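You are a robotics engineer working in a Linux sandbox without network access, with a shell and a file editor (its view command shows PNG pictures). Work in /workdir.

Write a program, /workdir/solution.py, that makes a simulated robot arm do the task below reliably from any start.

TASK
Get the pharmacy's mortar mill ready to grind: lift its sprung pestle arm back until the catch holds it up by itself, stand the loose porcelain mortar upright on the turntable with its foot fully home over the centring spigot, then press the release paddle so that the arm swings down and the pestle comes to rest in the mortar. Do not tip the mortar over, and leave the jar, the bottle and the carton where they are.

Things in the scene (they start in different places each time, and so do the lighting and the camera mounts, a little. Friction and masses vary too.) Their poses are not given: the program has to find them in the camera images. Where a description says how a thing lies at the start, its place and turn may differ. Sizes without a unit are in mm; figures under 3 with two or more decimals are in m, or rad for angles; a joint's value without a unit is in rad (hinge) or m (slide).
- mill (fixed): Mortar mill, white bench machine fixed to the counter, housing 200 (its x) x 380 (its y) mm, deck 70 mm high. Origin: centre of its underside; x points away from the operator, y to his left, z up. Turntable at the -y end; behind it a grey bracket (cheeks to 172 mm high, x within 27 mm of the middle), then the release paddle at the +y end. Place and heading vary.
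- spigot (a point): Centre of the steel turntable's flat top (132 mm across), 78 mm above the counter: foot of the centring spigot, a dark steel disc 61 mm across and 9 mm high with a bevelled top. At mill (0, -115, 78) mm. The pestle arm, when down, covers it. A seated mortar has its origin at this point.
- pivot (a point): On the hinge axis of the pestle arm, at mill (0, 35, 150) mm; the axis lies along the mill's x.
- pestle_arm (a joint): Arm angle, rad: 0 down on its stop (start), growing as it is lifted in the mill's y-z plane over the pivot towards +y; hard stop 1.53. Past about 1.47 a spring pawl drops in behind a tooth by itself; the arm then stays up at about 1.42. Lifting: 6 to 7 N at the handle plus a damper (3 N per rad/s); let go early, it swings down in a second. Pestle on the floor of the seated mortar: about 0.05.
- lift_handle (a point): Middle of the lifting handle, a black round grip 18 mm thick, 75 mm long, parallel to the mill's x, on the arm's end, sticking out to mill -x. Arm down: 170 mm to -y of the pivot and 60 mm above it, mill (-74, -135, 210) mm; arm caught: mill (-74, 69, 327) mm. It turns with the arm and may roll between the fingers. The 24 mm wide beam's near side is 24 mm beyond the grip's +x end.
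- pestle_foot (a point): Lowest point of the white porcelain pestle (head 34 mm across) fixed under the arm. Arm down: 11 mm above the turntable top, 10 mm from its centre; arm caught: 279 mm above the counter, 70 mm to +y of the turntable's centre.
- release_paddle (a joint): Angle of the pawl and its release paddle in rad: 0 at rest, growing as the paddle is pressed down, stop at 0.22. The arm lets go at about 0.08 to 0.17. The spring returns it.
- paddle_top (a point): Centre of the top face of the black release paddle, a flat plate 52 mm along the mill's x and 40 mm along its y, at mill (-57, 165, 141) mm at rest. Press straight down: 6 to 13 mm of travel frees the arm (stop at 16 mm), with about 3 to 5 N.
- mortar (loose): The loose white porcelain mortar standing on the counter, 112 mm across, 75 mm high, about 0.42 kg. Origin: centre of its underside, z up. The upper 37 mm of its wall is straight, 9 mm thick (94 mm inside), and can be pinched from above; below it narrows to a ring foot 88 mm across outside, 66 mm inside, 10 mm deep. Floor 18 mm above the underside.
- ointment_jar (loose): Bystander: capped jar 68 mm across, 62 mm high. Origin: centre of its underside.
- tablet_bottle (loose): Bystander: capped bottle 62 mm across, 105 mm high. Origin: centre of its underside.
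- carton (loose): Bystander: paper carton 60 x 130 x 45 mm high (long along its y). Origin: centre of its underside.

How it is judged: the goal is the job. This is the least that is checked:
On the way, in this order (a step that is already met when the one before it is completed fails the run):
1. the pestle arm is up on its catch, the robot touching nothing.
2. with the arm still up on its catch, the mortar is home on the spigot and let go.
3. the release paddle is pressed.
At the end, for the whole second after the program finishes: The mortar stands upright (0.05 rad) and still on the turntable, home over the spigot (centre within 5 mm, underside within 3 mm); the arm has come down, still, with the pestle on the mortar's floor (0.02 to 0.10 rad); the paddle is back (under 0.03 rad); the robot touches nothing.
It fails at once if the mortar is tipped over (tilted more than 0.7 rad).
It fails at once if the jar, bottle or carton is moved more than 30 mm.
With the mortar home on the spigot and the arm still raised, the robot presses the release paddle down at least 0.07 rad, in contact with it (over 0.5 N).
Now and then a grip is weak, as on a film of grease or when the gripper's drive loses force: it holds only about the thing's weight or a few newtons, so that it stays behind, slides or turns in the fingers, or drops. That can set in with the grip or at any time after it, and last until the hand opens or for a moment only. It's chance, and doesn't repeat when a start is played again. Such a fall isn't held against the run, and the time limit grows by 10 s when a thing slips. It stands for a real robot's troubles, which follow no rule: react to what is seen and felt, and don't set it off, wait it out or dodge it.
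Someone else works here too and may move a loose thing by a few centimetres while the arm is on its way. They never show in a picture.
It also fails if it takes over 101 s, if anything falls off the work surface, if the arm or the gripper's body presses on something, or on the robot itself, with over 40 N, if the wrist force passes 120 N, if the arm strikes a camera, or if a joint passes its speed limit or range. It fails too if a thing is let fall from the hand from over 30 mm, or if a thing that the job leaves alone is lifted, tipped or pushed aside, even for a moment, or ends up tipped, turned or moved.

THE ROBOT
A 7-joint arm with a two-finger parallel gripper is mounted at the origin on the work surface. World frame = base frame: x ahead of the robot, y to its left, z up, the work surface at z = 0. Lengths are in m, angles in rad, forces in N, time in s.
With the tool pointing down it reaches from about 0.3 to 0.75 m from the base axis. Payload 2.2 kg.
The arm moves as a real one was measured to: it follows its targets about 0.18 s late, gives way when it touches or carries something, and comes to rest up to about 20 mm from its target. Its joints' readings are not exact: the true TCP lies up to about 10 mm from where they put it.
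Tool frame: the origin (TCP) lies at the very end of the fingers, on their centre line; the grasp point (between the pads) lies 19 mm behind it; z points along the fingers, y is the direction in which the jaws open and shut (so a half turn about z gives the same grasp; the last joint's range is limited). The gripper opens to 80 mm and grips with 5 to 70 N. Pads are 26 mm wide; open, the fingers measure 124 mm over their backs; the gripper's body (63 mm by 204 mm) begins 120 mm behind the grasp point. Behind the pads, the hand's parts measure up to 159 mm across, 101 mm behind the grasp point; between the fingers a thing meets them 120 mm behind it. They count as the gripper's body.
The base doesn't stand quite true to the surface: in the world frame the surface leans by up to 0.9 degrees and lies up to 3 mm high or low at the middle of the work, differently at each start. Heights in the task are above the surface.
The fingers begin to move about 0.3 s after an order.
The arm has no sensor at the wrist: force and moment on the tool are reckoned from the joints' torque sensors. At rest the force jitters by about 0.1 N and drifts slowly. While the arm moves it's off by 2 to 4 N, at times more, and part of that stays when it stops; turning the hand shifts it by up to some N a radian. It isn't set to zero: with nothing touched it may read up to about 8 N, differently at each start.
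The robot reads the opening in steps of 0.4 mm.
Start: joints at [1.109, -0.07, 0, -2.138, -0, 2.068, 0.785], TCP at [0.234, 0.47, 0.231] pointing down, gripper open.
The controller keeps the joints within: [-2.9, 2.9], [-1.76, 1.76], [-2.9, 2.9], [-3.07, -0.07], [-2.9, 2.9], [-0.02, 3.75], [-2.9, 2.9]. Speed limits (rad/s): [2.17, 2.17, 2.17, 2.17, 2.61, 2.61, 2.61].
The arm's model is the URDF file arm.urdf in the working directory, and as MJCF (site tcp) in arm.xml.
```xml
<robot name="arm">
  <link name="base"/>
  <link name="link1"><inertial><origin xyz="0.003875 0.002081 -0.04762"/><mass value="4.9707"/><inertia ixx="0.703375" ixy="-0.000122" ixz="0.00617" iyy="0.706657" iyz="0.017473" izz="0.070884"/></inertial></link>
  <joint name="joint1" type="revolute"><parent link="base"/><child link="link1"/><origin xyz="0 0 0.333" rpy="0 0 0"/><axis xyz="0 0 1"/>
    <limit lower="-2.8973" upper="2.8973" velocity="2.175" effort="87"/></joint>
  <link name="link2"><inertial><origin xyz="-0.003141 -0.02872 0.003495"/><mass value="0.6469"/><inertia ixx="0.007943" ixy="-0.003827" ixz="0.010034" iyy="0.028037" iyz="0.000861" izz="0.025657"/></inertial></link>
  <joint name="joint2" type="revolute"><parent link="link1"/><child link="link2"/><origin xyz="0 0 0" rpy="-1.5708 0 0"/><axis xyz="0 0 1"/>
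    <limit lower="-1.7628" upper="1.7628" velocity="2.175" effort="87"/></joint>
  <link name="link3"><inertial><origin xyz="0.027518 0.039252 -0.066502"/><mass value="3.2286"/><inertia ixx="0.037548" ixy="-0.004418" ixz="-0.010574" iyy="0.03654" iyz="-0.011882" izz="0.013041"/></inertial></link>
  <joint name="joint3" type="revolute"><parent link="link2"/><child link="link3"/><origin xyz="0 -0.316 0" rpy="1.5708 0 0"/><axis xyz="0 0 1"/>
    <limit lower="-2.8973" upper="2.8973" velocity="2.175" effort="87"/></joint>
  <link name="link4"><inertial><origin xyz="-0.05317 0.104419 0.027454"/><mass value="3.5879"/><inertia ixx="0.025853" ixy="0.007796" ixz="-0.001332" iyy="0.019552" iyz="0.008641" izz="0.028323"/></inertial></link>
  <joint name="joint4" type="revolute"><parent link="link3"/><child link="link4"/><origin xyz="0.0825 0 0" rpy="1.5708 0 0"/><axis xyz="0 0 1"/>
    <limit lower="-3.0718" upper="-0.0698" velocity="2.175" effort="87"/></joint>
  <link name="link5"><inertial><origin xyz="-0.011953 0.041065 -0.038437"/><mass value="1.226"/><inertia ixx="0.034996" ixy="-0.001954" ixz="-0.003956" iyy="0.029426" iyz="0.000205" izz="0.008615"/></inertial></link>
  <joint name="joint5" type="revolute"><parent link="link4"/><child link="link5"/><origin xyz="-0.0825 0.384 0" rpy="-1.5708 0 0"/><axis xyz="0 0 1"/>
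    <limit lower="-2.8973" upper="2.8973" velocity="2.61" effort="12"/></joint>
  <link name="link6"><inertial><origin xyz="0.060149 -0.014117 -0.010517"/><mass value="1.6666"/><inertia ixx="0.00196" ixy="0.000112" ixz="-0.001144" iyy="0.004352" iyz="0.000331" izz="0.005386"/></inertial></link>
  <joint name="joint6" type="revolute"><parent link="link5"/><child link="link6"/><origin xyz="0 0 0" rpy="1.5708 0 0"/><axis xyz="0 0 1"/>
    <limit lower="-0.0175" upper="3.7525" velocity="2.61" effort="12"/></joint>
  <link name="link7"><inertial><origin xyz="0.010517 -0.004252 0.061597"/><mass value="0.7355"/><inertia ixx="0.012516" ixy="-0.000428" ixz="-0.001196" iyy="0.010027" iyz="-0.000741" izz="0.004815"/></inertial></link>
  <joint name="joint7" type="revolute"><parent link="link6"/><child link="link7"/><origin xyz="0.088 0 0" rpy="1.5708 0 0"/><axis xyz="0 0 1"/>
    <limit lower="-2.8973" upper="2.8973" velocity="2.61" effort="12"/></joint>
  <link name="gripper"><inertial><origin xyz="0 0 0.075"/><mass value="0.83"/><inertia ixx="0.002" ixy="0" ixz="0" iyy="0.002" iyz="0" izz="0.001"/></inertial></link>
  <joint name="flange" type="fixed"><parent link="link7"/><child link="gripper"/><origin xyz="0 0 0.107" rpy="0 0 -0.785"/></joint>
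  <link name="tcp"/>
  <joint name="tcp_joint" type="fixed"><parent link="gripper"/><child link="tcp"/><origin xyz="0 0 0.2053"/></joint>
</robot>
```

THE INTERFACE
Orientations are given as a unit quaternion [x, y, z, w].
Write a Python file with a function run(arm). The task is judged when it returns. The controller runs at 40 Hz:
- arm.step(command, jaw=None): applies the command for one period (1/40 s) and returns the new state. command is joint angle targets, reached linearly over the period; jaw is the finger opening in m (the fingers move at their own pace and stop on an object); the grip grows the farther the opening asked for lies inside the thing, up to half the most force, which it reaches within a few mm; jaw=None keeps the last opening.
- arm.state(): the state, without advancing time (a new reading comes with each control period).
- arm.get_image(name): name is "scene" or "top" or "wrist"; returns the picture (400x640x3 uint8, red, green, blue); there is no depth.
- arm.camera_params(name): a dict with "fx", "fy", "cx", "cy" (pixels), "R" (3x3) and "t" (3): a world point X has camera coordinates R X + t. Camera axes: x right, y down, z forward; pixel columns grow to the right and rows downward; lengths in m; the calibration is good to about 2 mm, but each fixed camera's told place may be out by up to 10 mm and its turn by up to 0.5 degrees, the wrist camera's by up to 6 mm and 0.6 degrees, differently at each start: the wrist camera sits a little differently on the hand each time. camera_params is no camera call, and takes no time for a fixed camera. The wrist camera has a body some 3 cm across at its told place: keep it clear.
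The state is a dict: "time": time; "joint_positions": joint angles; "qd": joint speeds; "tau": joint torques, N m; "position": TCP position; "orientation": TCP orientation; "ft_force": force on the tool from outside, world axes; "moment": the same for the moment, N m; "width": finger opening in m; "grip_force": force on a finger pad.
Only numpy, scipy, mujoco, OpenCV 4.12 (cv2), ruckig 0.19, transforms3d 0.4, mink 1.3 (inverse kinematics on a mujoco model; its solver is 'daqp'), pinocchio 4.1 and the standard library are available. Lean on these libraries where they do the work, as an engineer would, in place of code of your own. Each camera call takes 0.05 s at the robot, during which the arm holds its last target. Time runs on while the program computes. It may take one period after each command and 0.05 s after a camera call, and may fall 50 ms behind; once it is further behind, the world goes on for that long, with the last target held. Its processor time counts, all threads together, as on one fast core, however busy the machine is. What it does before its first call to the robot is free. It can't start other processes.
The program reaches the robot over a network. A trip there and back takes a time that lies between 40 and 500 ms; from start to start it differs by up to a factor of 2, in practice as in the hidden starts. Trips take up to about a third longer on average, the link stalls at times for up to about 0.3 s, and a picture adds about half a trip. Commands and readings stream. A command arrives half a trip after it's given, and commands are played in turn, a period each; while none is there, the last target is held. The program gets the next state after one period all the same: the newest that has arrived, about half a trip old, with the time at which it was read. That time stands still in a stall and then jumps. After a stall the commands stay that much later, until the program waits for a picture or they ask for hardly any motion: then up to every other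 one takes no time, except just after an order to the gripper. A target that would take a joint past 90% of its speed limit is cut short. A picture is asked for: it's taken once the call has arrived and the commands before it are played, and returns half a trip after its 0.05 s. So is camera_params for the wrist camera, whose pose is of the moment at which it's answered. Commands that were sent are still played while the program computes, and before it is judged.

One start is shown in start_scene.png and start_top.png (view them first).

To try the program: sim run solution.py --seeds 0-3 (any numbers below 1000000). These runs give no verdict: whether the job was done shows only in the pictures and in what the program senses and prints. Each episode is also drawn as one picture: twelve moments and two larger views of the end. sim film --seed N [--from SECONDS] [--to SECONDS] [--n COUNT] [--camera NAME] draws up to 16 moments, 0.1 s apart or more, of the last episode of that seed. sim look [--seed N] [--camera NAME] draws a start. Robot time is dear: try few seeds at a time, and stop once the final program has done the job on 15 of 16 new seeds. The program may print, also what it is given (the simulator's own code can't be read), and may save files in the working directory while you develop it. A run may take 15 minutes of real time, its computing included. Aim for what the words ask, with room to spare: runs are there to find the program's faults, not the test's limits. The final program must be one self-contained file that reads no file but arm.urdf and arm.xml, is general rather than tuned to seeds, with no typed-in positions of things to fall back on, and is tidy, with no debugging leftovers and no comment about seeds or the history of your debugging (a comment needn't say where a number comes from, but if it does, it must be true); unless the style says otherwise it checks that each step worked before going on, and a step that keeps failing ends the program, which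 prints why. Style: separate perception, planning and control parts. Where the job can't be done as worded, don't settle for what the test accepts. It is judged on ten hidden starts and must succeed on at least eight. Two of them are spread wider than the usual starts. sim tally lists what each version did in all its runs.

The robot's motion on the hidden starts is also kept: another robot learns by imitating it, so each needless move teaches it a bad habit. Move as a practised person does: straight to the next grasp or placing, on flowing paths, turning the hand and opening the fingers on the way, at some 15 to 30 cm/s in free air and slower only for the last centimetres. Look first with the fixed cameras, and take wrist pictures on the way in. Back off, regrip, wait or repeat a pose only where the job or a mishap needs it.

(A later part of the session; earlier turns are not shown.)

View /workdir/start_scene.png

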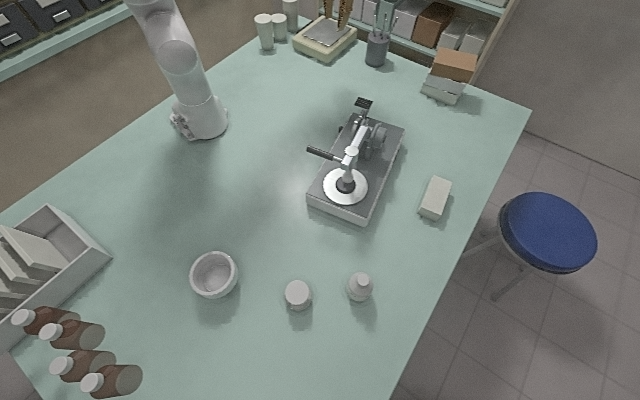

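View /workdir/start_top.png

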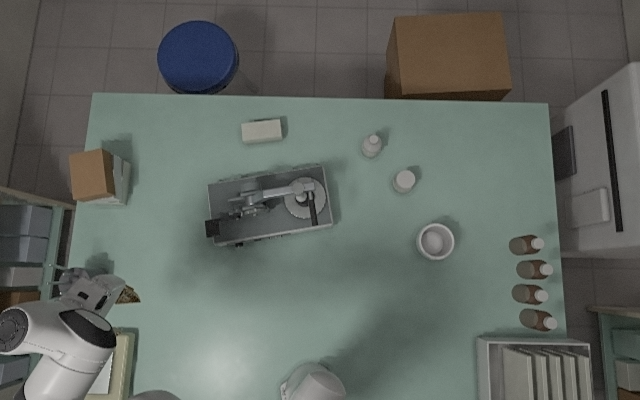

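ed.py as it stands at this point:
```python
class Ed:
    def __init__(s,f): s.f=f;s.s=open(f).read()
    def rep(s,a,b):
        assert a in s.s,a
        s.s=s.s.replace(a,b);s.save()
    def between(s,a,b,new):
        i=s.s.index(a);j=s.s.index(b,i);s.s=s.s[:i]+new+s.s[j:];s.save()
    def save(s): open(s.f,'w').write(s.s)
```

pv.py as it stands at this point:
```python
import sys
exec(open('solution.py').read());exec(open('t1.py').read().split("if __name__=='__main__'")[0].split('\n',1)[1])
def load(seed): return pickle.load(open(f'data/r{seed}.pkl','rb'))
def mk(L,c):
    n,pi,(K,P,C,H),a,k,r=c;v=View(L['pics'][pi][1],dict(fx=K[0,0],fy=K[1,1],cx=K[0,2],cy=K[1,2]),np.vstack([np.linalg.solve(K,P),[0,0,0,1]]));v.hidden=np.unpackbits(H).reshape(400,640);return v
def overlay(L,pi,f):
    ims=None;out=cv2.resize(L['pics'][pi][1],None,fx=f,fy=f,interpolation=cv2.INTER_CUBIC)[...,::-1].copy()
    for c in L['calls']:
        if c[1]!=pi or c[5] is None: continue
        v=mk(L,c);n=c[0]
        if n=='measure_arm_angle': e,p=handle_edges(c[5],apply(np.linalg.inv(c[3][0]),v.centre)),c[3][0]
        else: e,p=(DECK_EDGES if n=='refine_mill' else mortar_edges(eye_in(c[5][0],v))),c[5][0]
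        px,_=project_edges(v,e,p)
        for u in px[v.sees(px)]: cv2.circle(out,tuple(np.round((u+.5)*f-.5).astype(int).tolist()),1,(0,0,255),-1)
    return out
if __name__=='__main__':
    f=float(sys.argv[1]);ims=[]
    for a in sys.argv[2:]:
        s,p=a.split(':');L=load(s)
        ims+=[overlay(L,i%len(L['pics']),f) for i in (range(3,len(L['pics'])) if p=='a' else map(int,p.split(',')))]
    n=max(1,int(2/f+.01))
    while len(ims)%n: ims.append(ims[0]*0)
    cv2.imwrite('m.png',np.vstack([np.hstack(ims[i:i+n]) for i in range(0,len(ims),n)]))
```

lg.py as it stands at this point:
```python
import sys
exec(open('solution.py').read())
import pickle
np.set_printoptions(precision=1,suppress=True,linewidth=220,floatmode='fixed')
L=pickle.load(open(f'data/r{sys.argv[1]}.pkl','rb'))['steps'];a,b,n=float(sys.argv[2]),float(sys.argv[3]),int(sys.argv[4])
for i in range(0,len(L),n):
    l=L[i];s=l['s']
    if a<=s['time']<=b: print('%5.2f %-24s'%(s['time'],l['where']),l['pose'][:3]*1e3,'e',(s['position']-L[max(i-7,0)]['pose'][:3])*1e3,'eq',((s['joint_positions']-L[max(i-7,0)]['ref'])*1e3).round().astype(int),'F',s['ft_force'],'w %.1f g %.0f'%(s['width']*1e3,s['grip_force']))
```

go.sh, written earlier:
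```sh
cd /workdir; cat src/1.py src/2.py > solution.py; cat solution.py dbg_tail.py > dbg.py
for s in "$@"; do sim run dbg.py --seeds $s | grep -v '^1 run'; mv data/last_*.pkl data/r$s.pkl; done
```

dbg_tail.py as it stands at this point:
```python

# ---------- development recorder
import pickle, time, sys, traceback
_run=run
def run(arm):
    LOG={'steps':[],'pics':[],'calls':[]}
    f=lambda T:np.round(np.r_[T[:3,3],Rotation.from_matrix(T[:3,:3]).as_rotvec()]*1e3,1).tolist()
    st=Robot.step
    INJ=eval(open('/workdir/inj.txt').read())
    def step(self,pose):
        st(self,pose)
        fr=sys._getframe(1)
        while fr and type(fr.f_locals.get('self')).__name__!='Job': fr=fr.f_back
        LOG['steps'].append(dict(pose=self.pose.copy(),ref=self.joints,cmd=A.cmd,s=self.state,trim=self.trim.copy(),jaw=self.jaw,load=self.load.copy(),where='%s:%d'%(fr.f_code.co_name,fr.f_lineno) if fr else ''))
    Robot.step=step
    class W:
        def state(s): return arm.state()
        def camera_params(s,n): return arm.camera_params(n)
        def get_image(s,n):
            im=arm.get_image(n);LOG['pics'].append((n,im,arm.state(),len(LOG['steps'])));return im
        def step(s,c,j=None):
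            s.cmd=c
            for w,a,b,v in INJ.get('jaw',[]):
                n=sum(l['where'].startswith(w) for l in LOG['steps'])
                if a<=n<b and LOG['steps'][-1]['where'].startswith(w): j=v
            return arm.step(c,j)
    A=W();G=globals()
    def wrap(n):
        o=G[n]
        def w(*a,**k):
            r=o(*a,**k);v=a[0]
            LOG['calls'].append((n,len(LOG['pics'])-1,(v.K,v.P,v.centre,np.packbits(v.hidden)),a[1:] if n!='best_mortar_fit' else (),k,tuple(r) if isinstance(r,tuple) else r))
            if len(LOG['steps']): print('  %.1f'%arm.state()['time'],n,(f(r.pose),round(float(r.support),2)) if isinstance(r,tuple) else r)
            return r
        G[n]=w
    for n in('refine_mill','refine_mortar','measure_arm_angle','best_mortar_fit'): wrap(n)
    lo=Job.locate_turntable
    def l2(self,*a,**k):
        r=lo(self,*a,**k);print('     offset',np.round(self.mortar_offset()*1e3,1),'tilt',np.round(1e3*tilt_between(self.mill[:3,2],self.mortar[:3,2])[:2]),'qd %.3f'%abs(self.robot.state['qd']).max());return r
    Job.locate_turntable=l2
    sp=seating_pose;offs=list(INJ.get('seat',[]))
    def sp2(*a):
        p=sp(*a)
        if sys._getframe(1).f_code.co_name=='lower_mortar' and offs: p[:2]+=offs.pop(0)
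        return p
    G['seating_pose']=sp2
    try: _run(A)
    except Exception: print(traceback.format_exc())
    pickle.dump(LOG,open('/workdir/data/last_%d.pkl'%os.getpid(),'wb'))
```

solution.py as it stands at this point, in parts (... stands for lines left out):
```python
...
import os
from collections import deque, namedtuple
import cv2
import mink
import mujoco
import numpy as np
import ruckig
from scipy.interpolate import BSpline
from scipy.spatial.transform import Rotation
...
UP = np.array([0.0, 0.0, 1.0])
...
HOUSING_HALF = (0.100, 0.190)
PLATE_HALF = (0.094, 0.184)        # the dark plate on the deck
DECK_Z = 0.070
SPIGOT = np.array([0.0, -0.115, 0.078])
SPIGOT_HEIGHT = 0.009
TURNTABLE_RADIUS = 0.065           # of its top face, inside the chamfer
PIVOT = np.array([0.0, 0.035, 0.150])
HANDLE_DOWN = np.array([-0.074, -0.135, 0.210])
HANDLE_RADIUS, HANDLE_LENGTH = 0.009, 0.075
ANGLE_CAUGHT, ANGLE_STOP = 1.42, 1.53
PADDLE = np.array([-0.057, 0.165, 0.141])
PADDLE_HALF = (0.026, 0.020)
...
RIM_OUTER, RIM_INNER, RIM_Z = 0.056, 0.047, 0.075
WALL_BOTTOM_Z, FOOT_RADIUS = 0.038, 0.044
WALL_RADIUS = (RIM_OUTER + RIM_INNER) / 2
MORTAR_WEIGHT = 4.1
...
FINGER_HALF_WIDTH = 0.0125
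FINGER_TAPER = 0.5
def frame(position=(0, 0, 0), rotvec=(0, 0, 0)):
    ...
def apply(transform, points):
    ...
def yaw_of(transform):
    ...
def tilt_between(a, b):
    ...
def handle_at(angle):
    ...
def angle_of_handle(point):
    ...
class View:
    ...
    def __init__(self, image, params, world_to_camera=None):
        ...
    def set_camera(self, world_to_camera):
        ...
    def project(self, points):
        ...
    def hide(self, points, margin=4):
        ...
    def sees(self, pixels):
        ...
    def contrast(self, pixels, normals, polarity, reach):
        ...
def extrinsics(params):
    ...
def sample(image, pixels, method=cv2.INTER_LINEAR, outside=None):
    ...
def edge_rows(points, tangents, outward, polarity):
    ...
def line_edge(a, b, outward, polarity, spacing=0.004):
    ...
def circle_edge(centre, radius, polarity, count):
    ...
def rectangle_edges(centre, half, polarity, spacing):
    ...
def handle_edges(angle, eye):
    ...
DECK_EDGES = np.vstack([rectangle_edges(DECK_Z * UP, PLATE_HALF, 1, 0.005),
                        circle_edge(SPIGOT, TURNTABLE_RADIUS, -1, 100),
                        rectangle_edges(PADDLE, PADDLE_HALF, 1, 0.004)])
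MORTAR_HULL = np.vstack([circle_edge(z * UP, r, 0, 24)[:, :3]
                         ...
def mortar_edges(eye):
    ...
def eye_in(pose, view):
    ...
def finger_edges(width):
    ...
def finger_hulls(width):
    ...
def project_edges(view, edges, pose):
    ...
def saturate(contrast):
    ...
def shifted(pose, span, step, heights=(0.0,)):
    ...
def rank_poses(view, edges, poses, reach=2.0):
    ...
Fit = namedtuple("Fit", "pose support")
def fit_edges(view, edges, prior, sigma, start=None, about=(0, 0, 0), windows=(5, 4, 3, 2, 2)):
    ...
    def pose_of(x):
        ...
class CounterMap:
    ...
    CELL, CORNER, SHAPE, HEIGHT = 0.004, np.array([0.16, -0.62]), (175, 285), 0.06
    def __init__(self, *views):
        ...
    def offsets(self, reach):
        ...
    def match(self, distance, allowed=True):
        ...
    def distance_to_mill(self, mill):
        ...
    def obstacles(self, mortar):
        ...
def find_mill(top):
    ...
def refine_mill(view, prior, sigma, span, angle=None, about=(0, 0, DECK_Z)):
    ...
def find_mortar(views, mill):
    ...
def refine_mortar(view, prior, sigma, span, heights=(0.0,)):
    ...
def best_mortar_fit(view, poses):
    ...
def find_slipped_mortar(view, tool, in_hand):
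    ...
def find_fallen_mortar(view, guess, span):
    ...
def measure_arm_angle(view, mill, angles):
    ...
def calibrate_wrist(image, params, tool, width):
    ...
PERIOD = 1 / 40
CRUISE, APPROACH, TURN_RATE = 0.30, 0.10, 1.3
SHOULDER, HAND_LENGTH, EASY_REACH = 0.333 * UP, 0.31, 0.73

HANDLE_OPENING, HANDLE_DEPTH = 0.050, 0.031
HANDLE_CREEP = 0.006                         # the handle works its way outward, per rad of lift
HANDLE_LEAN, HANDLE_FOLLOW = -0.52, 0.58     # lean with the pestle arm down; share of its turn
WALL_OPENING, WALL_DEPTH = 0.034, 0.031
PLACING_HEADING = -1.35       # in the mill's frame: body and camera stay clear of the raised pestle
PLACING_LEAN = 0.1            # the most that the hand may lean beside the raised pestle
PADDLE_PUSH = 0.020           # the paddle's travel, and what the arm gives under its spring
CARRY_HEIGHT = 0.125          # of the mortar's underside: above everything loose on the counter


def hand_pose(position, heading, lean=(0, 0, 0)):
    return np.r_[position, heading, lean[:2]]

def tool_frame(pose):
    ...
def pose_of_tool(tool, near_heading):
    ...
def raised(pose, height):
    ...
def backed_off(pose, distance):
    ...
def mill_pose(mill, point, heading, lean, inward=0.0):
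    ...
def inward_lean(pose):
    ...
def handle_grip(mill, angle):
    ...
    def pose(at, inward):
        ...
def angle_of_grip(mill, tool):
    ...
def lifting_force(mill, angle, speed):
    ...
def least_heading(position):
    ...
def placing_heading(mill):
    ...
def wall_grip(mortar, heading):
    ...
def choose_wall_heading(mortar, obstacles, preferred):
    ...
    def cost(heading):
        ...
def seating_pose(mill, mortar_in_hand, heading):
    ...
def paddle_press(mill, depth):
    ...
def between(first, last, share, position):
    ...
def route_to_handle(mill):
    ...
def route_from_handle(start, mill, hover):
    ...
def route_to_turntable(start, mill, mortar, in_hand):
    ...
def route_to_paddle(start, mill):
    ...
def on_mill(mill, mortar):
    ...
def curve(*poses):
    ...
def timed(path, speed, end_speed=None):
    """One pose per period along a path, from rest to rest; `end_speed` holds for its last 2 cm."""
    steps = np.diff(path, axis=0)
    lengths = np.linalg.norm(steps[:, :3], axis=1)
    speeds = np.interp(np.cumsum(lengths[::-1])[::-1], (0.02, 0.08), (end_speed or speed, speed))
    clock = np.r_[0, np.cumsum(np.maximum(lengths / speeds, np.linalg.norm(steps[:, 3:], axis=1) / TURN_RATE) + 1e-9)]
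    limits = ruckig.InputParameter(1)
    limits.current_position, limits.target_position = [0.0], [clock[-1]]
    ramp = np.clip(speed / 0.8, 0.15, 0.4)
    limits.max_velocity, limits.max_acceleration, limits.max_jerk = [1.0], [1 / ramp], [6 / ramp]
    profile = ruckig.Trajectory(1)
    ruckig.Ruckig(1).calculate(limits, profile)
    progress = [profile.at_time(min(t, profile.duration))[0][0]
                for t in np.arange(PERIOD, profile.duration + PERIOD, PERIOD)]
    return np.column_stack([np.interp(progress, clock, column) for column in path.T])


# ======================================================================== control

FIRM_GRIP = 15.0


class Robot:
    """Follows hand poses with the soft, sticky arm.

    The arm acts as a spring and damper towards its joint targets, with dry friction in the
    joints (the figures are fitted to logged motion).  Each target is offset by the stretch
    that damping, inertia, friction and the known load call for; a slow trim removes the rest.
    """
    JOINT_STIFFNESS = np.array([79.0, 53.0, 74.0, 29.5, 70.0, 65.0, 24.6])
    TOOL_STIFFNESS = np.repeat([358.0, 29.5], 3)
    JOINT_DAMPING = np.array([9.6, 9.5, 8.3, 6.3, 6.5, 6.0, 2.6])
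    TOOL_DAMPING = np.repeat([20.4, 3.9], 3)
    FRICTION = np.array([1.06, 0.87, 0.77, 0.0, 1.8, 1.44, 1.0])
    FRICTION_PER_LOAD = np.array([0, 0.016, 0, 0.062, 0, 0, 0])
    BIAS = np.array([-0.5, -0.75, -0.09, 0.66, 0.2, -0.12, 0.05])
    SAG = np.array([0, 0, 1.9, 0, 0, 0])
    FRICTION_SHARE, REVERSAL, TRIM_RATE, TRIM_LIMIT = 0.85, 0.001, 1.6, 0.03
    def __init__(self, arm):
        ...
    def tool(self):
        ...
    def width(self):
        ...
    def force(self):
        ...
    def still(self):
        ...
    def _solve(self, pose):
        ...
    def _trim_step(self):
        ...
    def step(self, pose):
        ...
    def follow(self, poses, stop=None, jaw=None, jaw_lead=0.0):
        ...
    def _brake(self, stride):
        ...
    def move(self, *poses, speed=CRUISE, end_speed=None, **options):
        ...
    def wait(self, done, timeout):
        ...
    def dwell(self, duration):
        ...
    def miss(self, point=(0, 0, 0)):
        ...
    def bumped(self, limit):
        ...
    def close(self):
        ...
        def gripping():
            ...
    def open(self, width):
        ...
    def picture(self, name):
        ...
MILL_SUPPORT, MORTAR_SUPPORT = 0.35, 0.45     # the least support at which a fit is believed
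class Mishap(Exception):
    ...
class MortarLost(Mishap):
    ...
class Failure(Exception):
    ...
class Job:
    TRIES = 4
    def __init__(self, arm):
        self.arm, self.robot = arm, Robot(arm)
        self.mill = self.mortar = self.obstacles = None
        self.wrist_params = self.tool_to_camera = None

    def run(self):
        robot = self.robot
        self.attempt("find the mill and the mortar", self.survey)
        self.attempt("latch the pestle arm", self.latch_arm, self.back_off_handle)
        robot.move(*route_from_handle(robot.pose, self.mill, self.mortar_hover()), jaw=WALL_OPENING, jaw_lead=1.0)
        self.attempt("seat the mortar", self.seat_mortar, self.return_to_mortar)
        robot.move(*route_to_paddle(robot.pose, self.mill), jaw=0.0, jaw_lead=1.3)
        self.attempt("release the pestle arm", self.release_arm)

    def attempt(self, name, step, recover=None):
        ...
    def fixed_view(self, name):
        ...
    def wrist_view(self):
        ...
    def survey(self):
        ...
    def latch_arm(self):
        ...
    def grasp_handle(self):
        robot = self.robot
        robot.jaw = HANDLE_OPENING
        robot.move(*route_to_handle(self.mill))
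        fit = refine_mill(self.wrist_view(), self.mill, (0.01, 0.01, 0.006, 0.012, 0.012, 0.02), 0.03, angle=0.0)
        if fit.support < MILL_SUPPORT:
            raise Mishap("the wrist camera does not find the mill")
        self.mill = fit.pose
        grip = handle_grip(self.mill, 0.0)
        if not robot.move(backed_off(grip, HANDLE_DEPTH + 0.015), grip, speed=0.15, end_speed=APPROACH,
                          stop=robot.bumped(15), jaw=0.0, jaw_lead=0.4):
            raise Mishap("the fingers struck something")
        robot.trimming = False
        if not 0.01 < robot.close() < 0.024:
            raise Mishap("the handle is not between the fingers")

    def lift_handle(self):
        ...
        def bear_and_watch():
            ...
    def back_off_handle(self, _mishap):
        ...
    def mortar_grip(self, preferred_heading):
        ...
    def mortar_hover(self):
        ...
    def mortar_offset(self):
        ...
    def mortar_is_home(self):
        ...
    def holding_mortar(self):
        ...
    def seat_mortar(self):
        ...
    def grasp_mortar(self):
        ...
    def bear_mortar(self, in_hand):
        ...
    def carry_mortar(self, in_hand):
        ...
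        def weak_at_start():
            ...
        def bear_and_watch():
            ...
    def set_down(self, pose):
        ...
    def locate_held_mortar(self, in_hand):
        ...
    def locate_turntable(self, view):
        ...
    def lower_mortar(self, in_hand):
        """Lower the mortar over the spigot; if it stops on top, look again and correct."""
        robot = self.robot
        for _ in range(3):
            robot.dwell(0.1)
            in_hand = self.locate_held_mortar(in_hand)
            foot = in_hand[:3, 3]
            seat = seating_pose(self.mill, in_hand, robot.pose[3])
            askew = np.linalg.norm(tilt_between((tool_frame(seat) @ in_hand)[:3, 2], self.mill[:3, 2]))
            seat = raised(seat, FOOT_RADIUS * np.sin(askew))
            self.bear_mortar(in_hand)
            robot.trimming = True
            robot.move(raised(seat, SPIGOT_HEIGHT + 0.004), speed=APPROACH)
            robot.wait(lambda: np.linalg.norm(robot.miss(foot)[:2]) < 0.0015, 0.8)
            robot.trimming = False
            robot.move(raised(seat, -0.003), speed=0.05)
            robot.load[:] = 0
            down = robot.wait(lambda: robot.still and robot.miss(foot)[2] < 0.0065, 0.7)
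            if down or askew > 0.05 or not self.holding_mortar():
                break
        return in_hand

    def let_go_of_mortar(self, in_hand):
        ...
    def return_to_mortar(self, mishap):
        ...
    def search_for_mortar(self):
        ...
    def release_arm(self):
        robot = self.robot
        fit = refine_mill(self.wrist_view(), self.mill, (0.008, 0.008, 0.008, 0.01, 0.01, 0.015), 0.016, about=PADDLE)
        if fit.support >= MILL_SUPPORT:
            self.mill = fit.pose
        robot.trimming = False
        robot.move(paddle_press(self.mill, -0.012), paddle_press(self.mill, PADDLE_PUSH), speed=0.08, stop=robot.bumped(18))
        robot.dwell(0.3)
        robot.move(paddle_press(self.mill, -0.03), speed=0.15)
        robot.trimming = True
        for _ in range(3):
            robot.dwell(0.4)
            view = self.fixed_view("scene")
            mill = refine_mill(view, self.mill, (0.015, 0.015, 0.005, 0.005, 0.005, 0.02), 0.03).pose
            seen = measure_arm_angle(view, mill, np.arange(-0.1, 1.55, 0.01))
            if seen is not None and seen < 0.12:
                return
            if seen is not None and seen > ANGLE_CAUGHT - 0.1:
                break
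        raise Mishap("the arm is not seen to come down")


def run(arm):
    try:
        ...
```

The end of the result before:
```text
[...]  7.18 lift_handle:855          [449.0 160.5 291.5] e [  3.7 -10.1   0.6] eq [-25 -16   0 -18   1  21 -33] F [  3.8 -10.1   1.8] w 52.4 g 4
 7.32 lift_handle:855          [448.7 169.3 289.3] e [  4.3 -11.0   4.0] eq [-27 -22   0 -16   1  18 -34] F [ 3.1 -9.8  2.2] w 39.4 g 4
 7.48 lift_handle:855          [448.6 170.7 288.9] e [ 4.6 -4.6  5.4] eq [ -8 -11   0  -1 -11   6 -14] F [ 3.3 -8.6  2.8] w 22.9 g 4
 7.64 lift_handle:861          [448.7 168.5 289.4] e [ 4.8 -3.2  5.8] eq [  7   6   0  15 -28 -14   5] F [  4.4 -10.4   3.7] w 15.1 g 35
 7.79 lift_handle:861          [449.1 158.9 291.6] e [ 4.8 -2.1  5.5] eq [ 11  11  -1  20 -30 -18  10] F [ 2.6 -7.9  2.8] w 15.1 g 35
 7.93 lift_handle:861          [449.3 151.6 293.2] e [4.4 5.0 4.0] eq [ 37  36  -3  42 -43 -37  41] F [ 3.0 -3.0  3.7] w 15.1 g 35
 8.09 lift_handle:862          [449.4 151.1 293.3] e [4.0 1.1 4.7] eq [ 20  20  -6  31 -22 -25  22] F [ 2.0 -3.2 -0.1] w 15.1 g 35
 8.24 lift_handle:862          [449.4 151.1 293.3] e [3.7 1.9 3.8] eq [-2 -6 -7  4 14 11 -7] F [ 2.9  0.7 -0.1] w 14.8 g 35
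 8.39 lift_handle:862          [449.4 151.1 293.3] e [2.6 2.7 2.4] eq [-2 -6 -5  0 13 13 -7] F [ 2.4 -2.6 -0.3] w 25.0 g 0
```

```bash
cd /workdir; python - <<'E'
from ed import *
e=Ed('src/2.py')
e.rep("0.85, 0.001, 1.6, 0.03","0.85, 0.001, 1.2, 0.03")
e.rep("[:2]) < 0.0015, 0.8)","[:2]) < 0.0025, 0.8)")
e.rep("PADDLE_PUSH = 0.020 ","PADDLE_PUSH = 0.023 ")
e.rep("paddle_press(self.mill, PADDLE_PUSH)","paddle_press(self.mill, self.push)")
e.rep('self.release_arm)','self.release_arm, self.push_deeper)')
e.rep("        self.wrist_params = self.tool_to_camera = None\n","        self.wrist_params = self.tool_to_camera = None\n        self.push = PADDLE_PUSH\n")
e.rep('''seen to come down")
''','''seen to come down")

    def push_deeper(self, _mishap):
        self.push += 0.004
''')
E
echo "dict(jaw=[('lift_handle',6,40,.07)],seat=[(.016,0)]*3)" > inj.txt; bash go.sh 10
echo "dict(jaw=[('carry_mortar',0,20,.012),('carry_mortar',75,79,.0125)])" > inj.txt; bash go.sh 11
echo "dict(jaw=[('carry_mortar',52,70,.03)])" > inj.txt; bash go.sh 0
```

```text
seed 10: ran (37.12 s, 0.24 s of it while the program computed)
  peaks (forces smoothed over 0.04 s; joint_speed as a share of its limit): {'wrist_N': 13.88, 'joint_speed': 0.49}
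  printed:
      3.5 refine_mill ([573.3, 84.6, -7.1, -16.4, 10.5, -179.0], 0.78)
      8.4 measure_arm_angle 1.4149999999999934
      11.5 refine_mortar ([568.0, -315.3, -2.5, -8.2, 10.8, -0.0], 0.85)
      15.6 refine_mortar ([549.5, -26.8, 97.3, -21.5, 18.8, 181.3], 0.68)
      15.6 refine_mill ([581.0, 87.2, -1.1, -11.6, 6.8, -172.5], 0.85)
         offset [-12.   -3.9  19. ] tilt [-12.   9.] qd 0.010
      18.7 refine_mortar ([578.5, -25.7, 86.3, -8.7, 1.7, 176.2], 0.76)
      18.7 refine_mill ([580.1, 87.2, -2.2, -14.4, 4.8, -172.5], 0.89)
         offset [17.4  2.2  8.9] tilt [ 5. -5.] qd 0.002
      21.5 refine_mortar ([578.8, -24.5, 86.3, -10.2, -1.0, 178.7], 0.72)
      21.5 refine_mill ([580.1, 87.2, -2.4, -15.8, 2.7, -172.5], 0.86)
         offset [17.7  3.4  9. ] tilt [ 5. -6.] qd 0.002
      24.1 refine_mortar ([573.6, -24.5, 78.1, -2.8, 107.7, 177.7], 0.73)
      24.1 refine_mill ([578.1, 87.6, -6.4, -16.8, 4.3, -172.4], 0.93)
         offset [14.5  2.4  4.6] tilt [  4. 101.] qd 0.058
    24.1 s, seat the mortar: the mortar is not home on the spigot
      25.2 refine_mortar ([572.3, -28.9, 79.9, 8.9, 144.3, 176.9], 0.83)
      25.2 refine_mill ([579.9, 82.6, -6.1, -19.9, 3.1, -178.6], 0.96)
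         offset [12.2  2.3  5.7] tilt [ 15. 139.] qd 0.034
      27.8 refine_mortar ([549.4, -23.1, 101.1, 3.7, 22.2, 187.0], 0.65)
      27.8 refine_mill ([581.6, 86.9, -3.0, -14.5, 3.3, -173.8], 0.88)
         offset [-13.   -0.5  24.3] tilt [16. 18.] qd 0.073
      30.4 refine_mortar ([563.6, -24.0, 78.4, -7.2, 2.1, 178.7], 0.81)
      30.4 refine_mill ([580.4, 88.4, -1.7, -13.2, 2.2, -171.7], 0.94)
         offset [2.6 0.3 0.6] tilt [ 6. -2.] qd 0.001
      33.1 refine_mill ([588.6, 87.0, 3.9, -11.2, -12.3, -174.5], 0.67)
      35.7 refine_mill ([586.0, 101.4, 9.5, -7.7, -11.0, -180.6], 0.82)
      35.7 measure_arm_angle 0.029999999999999943
    The mill is ready to grind.
seed 10 drawn, picture: /workdir/pics/film_27_10.png
seed 11: ran (2.38 s, 0.11 s of it while the program computed)
  peaks (forces smoothed over 0.04 s; joint_speed as a share of its limit): {'wrist_N': 0.03, 'joint_speed': 0.0}
  printed:
    Traceback (most recent call last):
      File "/workdir/dbg.py", line 1113, in run
        try: _run(A)
             ~~~~^^^
      File "/workdir/dbg.py", line 1063, in run
        Job(arm).run()
        ~~~~~~~~~~~~^^
      File "/workdir/dbg.py", line 781, in run
        self.attempt("latch the pestle arm", self.latch_arm, self.back_off_handle)
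        ~~~~~~~~~~~~^^^^^^^^^^^^^^^^^^^^^^^^^^^^^^^^^^^^^^^^^^^^^^^^^^^^^^^^^^^^^^
      File "/workdir/dbg.py", line 790, in attempt
        return step()
      File "/workdir/dbg.py", line 827, in latch_arm
        self.grasp_handle()
        ~~~~~~~~~~~~~~~~~^^
      File "/workdir/dbg.py", line 833, in grasp_handle
        robot.move(*route_to_handle(self.mill))
        ~~~~~~~~~~^^^^^^^^^^^^^^^^^^^^^^^^^^^^^
      File "/workdir/dbg.py", line 707, in move
        return self.follow(timed(curve(self.pose, *poses), speed, end_speed), **options)
               ~~~~~~~~~~~^^^^^^^^^^^^^^^^^^^^^^^^^^^^^^^^^^^^^^^^^^^^^^^^^^^^^^^^^^^^^^
      File "/workdir/dbg.py", line 699, in follow
        self.step(pose)
        ~~~~~~~~~^^^^^^
      File "/workdir/dbg.py", line 1077, in step
        st(self,pose)
        ~~^^^^^^^^^^^
      File "/workdir/dbg.py", line 684, in step
        self.state = self.arm.step(target, self.jaw)
                     ~~~~~~~~~~~~~^^^^^^^^^^^^^^^^^^
      File "/workdir/dbg.py", line 1091, in step
        if a<=n<b and LOG['steps'][-1]['where'].startswith(w): j=v
                      ~~~~~~~~~~~~^^^^
    IndexError: list index out of range
seed 0: ran (27.43 s, 0.28 s of it while the program computed)
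  peaks (forces smoothed over 0.04 s; joint_speed as a share of its limit): {'wrist_N': 18.53, 'joint_speed': 0.55}
  printed:
      3.3 refine_mill ([557.6, 94.6, -3.9, -8.1, 4.1, -243.1], 0.76)
      7.7 measure_arm_angle 1.4199999999999933
      10.5 refine_mortar ([660.2, -230.2, 1.0, -5.6, 4.1, 0.0], 0.87)
      14.4 refine_mortar ([527.9, -26.0, 93.8, 8.9, -40.9, -6.6], 0.59)
      14.4 refine_mill ([566.8, 95.4, 1.0, -6.1, 3.5, -242.2], 0.74)
         offset [ -8.9 -12.8  14. ] tilt [ 14. -45.] qd 0.049
      17.4 refine_mortar ([538.5, -13.7, 80.5, -3.1, 7.1, -12.6], 0.76)
      17.4 refine_mill ([565.3, 95.2, 1.9, -3.1, 2.1, -239.0], 0.82)
         offset [-0.5  2.6  0.2] tilt [-0.  5.] qd 0.002
      20.4 refine_mortar ([538.0, -13.5, 79.6, -5.1, 2.9, -0.6], 0.75)
      20.4 refine_mill ([565.1, 95.2, 0.3, -6.9, 1.7, -240.5], 0.83)
         offset [-0.5  2.5  0.4] tilt [2. 0.] qd 0.010
      23.1 refine_mill ([572.2, 93.4, 4.1, -6.4, -1.3, -243.3], 0.59)
      26.0 refine_mill ([559.7, 101.6, 13.7, -3.5, -1.6, -244.1], 0.69)
      26.0 measure_arm_angle 0.029999999999999943
    The mill is ready to grind.
seed 0 drawn, picture: /workdir/pics/film_29_0.png
```

```bash
cd /workdir; python - <<'E'
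from ed import *
e=Ed('src/2.py')
e.rep("            in_hand = self.locate_held_mortar(in_hand)\n","            in_hand = self.locate_held_mortar(in_hand)\n            if self.mortar_is_home():\n                break\n")
e.rep('''        robot = self.robot
        robot.open(WALL_OPENING)
        robot.trimming = True
        self.locate_held''','''        robot = self.robot
        robot.load[:] = 0
        robot.open(WALL_OPENING)
        robot.trimming = True
        self.locate_held''')
e=Ed('dbg_tail.py')
e.rep("if a<=n<b and LOG","if n and a<=n<b and LOG")
e.rep("    G['seating_pose']=sp2\n","""    G['seating_pose']=sp2
    hg=handle_grip;sh=[INJ.get('shallow',0)]
    def hg2(m,a):
        p=hg(m,a)
        if sh[0] and not any(l['where'].startswith('back_off') for l in LOG['steps'][-900:]) and a>0: p=backed_off(p,sh[0]*min(a/.7,1))
        return p
    G['handle_grip']=hg2
""")
E
echo "dict(shallow=.04,jaw=[('lift_handle',8,22,.03),('carry_mortar',1,20,.012),('carry_mortar',72,76,.014)])" > inj.txt; bash go.sh 11
echo "dict(jaw=[('carry_mortar',38,85,.034)])" > inj.txt; bash go.sh 0
```

```text
seed 11: ran (33.23 s, 0.29 s of it while the program computed)
  peaks (forces smoothed over 0.04 s; joint_speed as a share of its limit): {'wrist_N': 13.73, 'joint_speed': 0.58}
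  printed:
      3.6 refine_mill ([529.6, 123.3, -15.3, -36.2, 1.8, -233.3], 0.83)
      8.9 measure_arm_angle 1.389999999999994
      12.3 refine_mortar ([454.3, -396.5, -3.5, -11.9, 6.4, -0.0], 0.94)
    17.0 s, seat the mortar: the grip did not hold the mortar
      18.3 refine_mortar ([449.1, -398.2, -5.5, -14.7, 8.9, -0.0], 0.97)
      23.2 refine_mortar ([499.0, 14.0, 94.1, -40.6, 35.3, -6.7], 0.86)
      23.2 refine_mill ([539.6, 126.7, -9.1, -28.8, -4.7, -238.3], 0.89)
         offset [-12.1  -6.9  21.9] tilt [-11.  37.] qd 0.005
      26.2 refine_mortar ([514.2, 19.5, 73.2, -16.5, -8.6, -4.5], 0.88)
      26.2 refine_mill ([538.8, 128.6, -7.9, -21.0, -9.9, -234.7], 0.93)
         offset [2.4 1.5 0.9] tilt [ 5. -1.] qd 0.001
      29.1 refine_mill ([543.8, 124.0, -3.7, -24.8, -18.6, -240.7], 0.58)
      31.7 refine_mill ([531.7, 124.8, -2.7, -22.3, -18.5, -230.7], 0.73)
      31.8 measure_arm_angle 0.039999999999999925
    The mill is ready to grind.
seed 11 drawn, picture: /workdir/pics/film_30_11.png
seed 0: ran (18.99 s, 0.29 s of it while the program computed)
  peaks (forces smoothed over 0.04 s; joint_speed as a share of its limit): {'wrist_N': 11.72, 'joint_speed': 0.49}
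  printed:
      3.3 refine_mill ([557.7, 94.7, -3.9, -8.1, 3.9, -243.1], 0.75)
      7.7 measure_arm_angle 1.4149999999999934
      10.5 refine_mortar ([660.3, -230.3, 1.1, -5.7, 4.0, 0.0], 0.89)
      14.4 refine_mortar ([535.8, -6.6, 108.7, -15.0, 16.3, -5.9], 0.13)
      14.5 best_mortar_fit ([536.7, -9.2, 65.6, 436.5, -72.4, -75.9], 0.44)
    14.4 s, seat the mortar: the mortar is not at the fingers
      16.6 best_mortar_fit ([539.0, -39.5, -2.7, 21.2, -28.2, 0.4], 0.31)
      17.6 best_mortar_fit ([519.3, -26.4, 85.7, 231.3, 137.6, 0.2], 0.41)
    Stopped: the mortar is not standing where it can be picked up
seed 0 drawn, picture: /workdir/pics/film_31_0.png
```

```bash
cd /workdir; python pv.py 1 0:6,7,8 11:4; python lg.py 0 12.5 17 5; python lg.py 11 5.5 9 6
```

View /workdir/m.png

View /workdir/pics/film_31_0.png

```text
12.61 carry_mortar:942         [ 602.1 -217.9  145.6] e [0.6 0.8 3.5] eq [ 2 -5 -1  1  1 -5 -2] F [  3.5  -6.7 -10.1] w 8.1 g 34
12.73 carry_mortar:942         [ 589.2 -196.6  163.7] e [ 0.6 -0.5  8.0] eq [  0 -11  -1   4   1 -11  -2] F [ 2.6 -8.1 -9.1] w 8.1 g 34
12.85 carry_mortar:942         [ 573.5 -170.7  171.5] e [ 3.8 -3.5 10.5] eq [ -3  -6  -1  17   1 -12  -4] F [ 4.0 -9.2 -7.2] w 8.1 g 34
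12.97 carry_mortar:942         [ 557.5 -144.2  175.4] e [ 2.2  0.0 12.0] eq [  2 -14  -1  11   1 -16   0] F [ 4.0 -8.8 -8.0] w 8.1 g 34
13.11 carry_mortar:942         [ 541.3 -117.5  177.2] e [-1.8  6.3  7.8] eq [ 10 -21  -1  -8   1  -9   7] F [ 2.6 -6.2 -9.4] w 8.1 g 34
13.22 carry_mortar:942         [525.1 -90.8 177.1] e [-0.9  2.9  4.0] eq [  6 -10  -1  -3  -1  -6   3] F [  2.8  -7.6 -10.3] w 8.1 g 34
13.35 carry_mortar:942         [509.2 -64.6 174.8] e [-2.1  3.0  2.6] eq [  7 -12  -1  -8  -3  -2   6] F [ 1.5 -7.8 -8.3] w 11.3 g 2
13.48 carry_mortar:942         [496.9 -44.2 170.7] e [-2.1  3.9  3.4] eq [  9 -15  -1 -10  -3  -1   8] F [ 0.5 -6.5 -6.7] w 23.2 g 0
13.60 carry_mortar:942         [488.2 -29.8 165.3] e [-0.5  2.0  6.4] eq [  6 -17  -1  -4  -4  -5   7] F [ 2.6 -7.0 -5.9] w 32.4 g 0
13.72 carry_mortar:942         [482.5 -20.3 158.7] e [0.7 0.4 9.1] eq [  3 -19  -1   1  -4  -9   4] F [ 2.9 -7.4 -6.7] w 33.8 g 0
13.86 carry_mortar:942         [479.6 -15.6 151.3] e [0.4 0.4 8.0] eq [  3 -19  -1  -1  -4  -7   4] F [ 2.5 -6.7 -5.0] w 34.1 g 0
13.98 carry_mortar:942         [479.2 -14.9 147.0] e [ 0.1 -0.3  7.2] eq [  2 -18  -1  -2  -4  -6   2] F [ 0.8 -5.8 -5.2] w 34.1 g 0
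14.11 carry_mortar:942         [479.1 -14.9 146.3] e [-1.0 -0.4  6.1] eq [  1 -18  -1  -5  -4  -6   1] F [ 1.2 -6.0 -5.9] w 34.1 g 0
14.23 lower_mortar:986         [479.1 -14.9 146.3] e [-0.9 -0.6  4.1] eq [  1 -13  -1  -4  -4  -4   1] F [ 1.2 -6.2 -5.7] w 34.1 g 0
14.62 set_down:958             [479.1 -14.9 145.9] e [-0.9 -0.6  3.2] eq [  1 -10  -1  -3  -4  -4   1] F [ 1.4 -6.8 -5.7] w 23.2 g 0
14.75 set_down:958             [479.1 -14.9 142.0] e [-0.9 -0.5  3.2] eq [  1 -10  -1  -3  -4  -4   1] F [ 1.4 -6.7 -5.7] w 10.9 g 0
14.88 set_down:958             [479.1 -14.9 135.7] e [-0.6 -0.6  3.7] eq [  1 -10  -1  -1  -4  -6   1] F [ 1.8 -7.1 -5.1] w 1.4 g 0
14.99 set_down:960             [479.1 -14.9 134.8] e [ 0.0 -0.5  4.2] eq [ 1 -9 -1  1 -4 -7  1] F [ 1.5 -6.7 -5.7] w 0.4 g 0
15.12 set_down:960             [479.1 -14.9 134.8] e [-0.1 -0.4  1.5] eq [ 1 -3 -1  0 -3 -3  1] F [ 1.2 -7.1 -5.6] w 0.4 g 0
15.24 set_down:960             [479.1 -14.9 134.8] e [-0.8 -0.4  0.4] eq [ 1 -2 -1 -1 -4 -3  1] F [ 1.5 -7.4 -5.0] w 0.4 g 0
15.36 set_down:960             [479.1 -14.9 134.8] e [-2.1 -0.4 -1.0] eq [ 1  0 -1 -2 -3 -3  1] F [ 1.6 -7.9 -5.6] w 1.8 g 0
15.50 search_for_mortar:1030   [479.1 -14.9 134.9] e [-3.0 -0.4 -2.6] eq [ 1  2 -1 -3 -4 -3  1] F [ 1.1 -8.0 -5.9] w 13.7 g 0
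15.62 search_for_mortar:1030   [479.1 -14.9 139.1] e [-3.2 -0.4 -3.2] eq [ 1  3 -1 -3 -4 -3  1] F [ 1.7 -8.2 -5.9] w 25.3 g 0
15.75 search_for_mortar:1030   [479.1 -14.9 154.4] e [-2.9 -0.2 -4.3] eq [ 1  6 -1 -4 -3  1  1] F [ 1.4 -8.1 -7.1] w 33.4 g 0
15.88 search_for_mortar:1030   [479.1 -14.9 178.4] e [-0.1 -0.2 -5.6] eq [ 1 12 -1 -2 -1 10  3] F [ 1.0 -6.6 -8.2] w 33.8 g 0
16.00 search_for_mortar:1030   [478.9 -15.1 202.0] e [ 1.2 -1.5 -3.5] eq [-2 11 -1  4 -1  5  5] F [ 1.8 -6.4 -6.8] w 34.1 g 0
16.12 search_for_mortar:1030   [478.6 -15.5 216.4] e [ 1.4 -2.6  0.9] eq [-4  4 -1  7 -1 -4  5] F [ 1.4 -6.6 -6.0] w 34.1 g 0
16.25 search_for_mortar:1030   [478.3 -15.8 220.0] e [ 1.3 -2.7  3.7] eq [-5 -1 -1  8  0 -8  6] F [ 2.1 -7.6 -3.5] w 34.1 g 0
16.63 search_for_mortar:1030   [478.2 -15.8 220.1] e [ 1.4 -2.4  2.5] eq [-4  0 -1  6 -1 -4  5] F [ 1.1 -7.1 -5.8] w 34.1 g 0
16.76 search_for_mortar:1030   [478.2 -15.8 224.3] e [ 1.5 -2.3  1.9] eq [-4  1 -1  6 -1 -2  5] F [ 1.1 -6.9 -6.0] w 34.1 g 0
16.88 search_for_mortar:1030   [478.2 -15.8 239.6] e [ 1.6 -2.3  0.6] eq [-4  2 -1  4 -1  1  4] F [ 1.4 -7.3 -6.4] w 34.1 g 0
 5.53 lift_handle:856          [431.3  32.1 176.6] e [-1.0  4.0 -1.5] eq [ 7 -3  0 -9 12  7 -1] F [-7.7  3.2  0.1] w 14.8 g 35
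 5.66 lift_handle:856          [432.0  35.0 195.6] e [-1.0  3.9 -4.0] eq [  3   4   0 -11  24   9 -16] F [-7.6  1.3 -4.0] w 14.8 g 35
 5.83 lift_handle:856          [433.6  42.0 221.3] e [ -1.3   2.4 -14.8] eq [ -3  31   0 -14  40  22 -54] F [ -4.3   1.2 -14.8] w 14.8 g 35
 5.97 lift_handle:856          [436.0  52.3 246.2] e [ -0.7   3.3 -19.1] eq [  0  35   2 -20  36  35 -52] F [ -2.3   3.2 -15.8] w 14.8 g 35
 6.13 lift_handle:856          [439.1  65.6 269.4] e [  0.9   4.4 -13.6] eq [  3  19   5 -20  22  35 -33] F [-6.8  0.1 -9.8] w 23.2 g 3
 6.28 lift_handle:856          [442.9  81.7 290.7] e [  0.4  -1.8 -10.1] eq [-15   4   5 -26  23  31 -44] F [-6.7 -2.3 -8.0] w 29.9 g 3
 6.42 lift_handle:856          [447.5 101.4 308.3] e [ -0.9  -6.4 -11.1] eq [-27  -8   5 -40  23  38 -52] F [-3.9 -3.1 -9.3] w 27.8 g 3
 6.58 lift_handle:856          [453.2 125.5 318.9] e [ -0.7  -7.7 -10.7] eq [-27 -15   5 -45  14  42 -42] F [ -1.8  -1.4 -12.9] w 15.1 g 35
 6.73 lift_handle:856          [459.3 150.9 325.8] e [ -0.9 -12.4 -10.9] eq [-33 -19   5 -49   6  40 -40] F [-4.5 -5.5 -9.3] w 15.1 g 35
 6.87 lift_handle:856          [465.4 176.8 329.1] e [ -1.6 -18.5 -10.5] eq [-43 -31   5 -61   3  43 -43] F [-4.5 -5.4 -9.7] w 15.1 g 35
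 7.03 lift_handle:856          [470.8 199.6 329.0] e [ -0.9 -19.1  -8.0] eq [-32 -28   4 -53 -12  31 -26] F [-5.5 -5.6 -4.7] w 15.1 g 35
 7.16 lift_handle:856          [475.2 218.1 326.7] e [ -1.3 -23.2  -5.7] eq [-36 -41   2 -65 -13  33 -28] F [-6.1 -7.0 -1.4] w 14.8 g 35
 7.33 lift_handle:856          [478.8 233.0 323.5] e [  0.9 -16.0  -3.6] eq [-16 -19   1 -36 -22  14 -10] F [-3.3 -5.7 -1.9] w 14.8 g 35
 7.48 lift_handle:856          [481.2 243.3 320.6] e [  2.0 -13.0  -2.9] eq [-11 -15   1 -30 -23  13  -6] F [-2.8 -5.7 -1.3] w 14.8 g 35
 7.63 lift_handle:856          [481.8 245.6 319.8] e [ 3.0 -9.7 -3.0] eq [ -5  -5   1 -20 -25   9  -1] F [-3.0 -5.3  0.9] w 14.8 g 35
 7.78 lift_handle:862          [481.6 245.0 320.0] e [  2.7 -11.5  -2.1] eq [  4  13  -2   4 -38 -19   2] F [-3.4 -8.0 -0.7] w 14.8 g 35
 7.90 lift_handle:862          [479.8 237.4 322.0] e [  2.8 -11.5  -2.0] eq [  4  15  -2   7 -38 -22   2] F [-4.8 -6.4 -4.6] w 14.8 g 35
 8.07 lift_handle:862          [477.4 227.0 324.8] e [ 4.2 -6.0 -3.6] eq [ 17  43  -5  40 -43 -41  14] F [-3.1 -0.8 -3.3] w 14.8 g 35
 8.23 lift_handle:862          [476.7 224.1 325.6] e [ 4.4 -4.3 -4.1] eq [ 14  40  -9  37 -26 -33  13] F [-3.7 -1.1 -7.0] w 14.8 g 35
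 8.38 lift_handle:863          [476.7 224.1 325.6] e [ 3.5 -6.7 -4.2] eq [ -6   1 -10  -9   2  10  -4] F [-2.9  1.8 -6.4] w 14.8 g 35
 8.53 lift_handle:863          [476.7 224.1 325.6] e [ 3.3 -5.2 -4.4] eq [ -5  -4  -9 -17   3  19  -5] F [-3.7  3.3 -2.5] w 21.1 g 0
 8.97 run:782                  [476.7 224.2 325.9] e [ 2.3 -3.0 -3.3] eq [ -2  -6  -8 -17   3  19  -5] F [-4.8  3.4 -3.2] w 50.0 g 0
```

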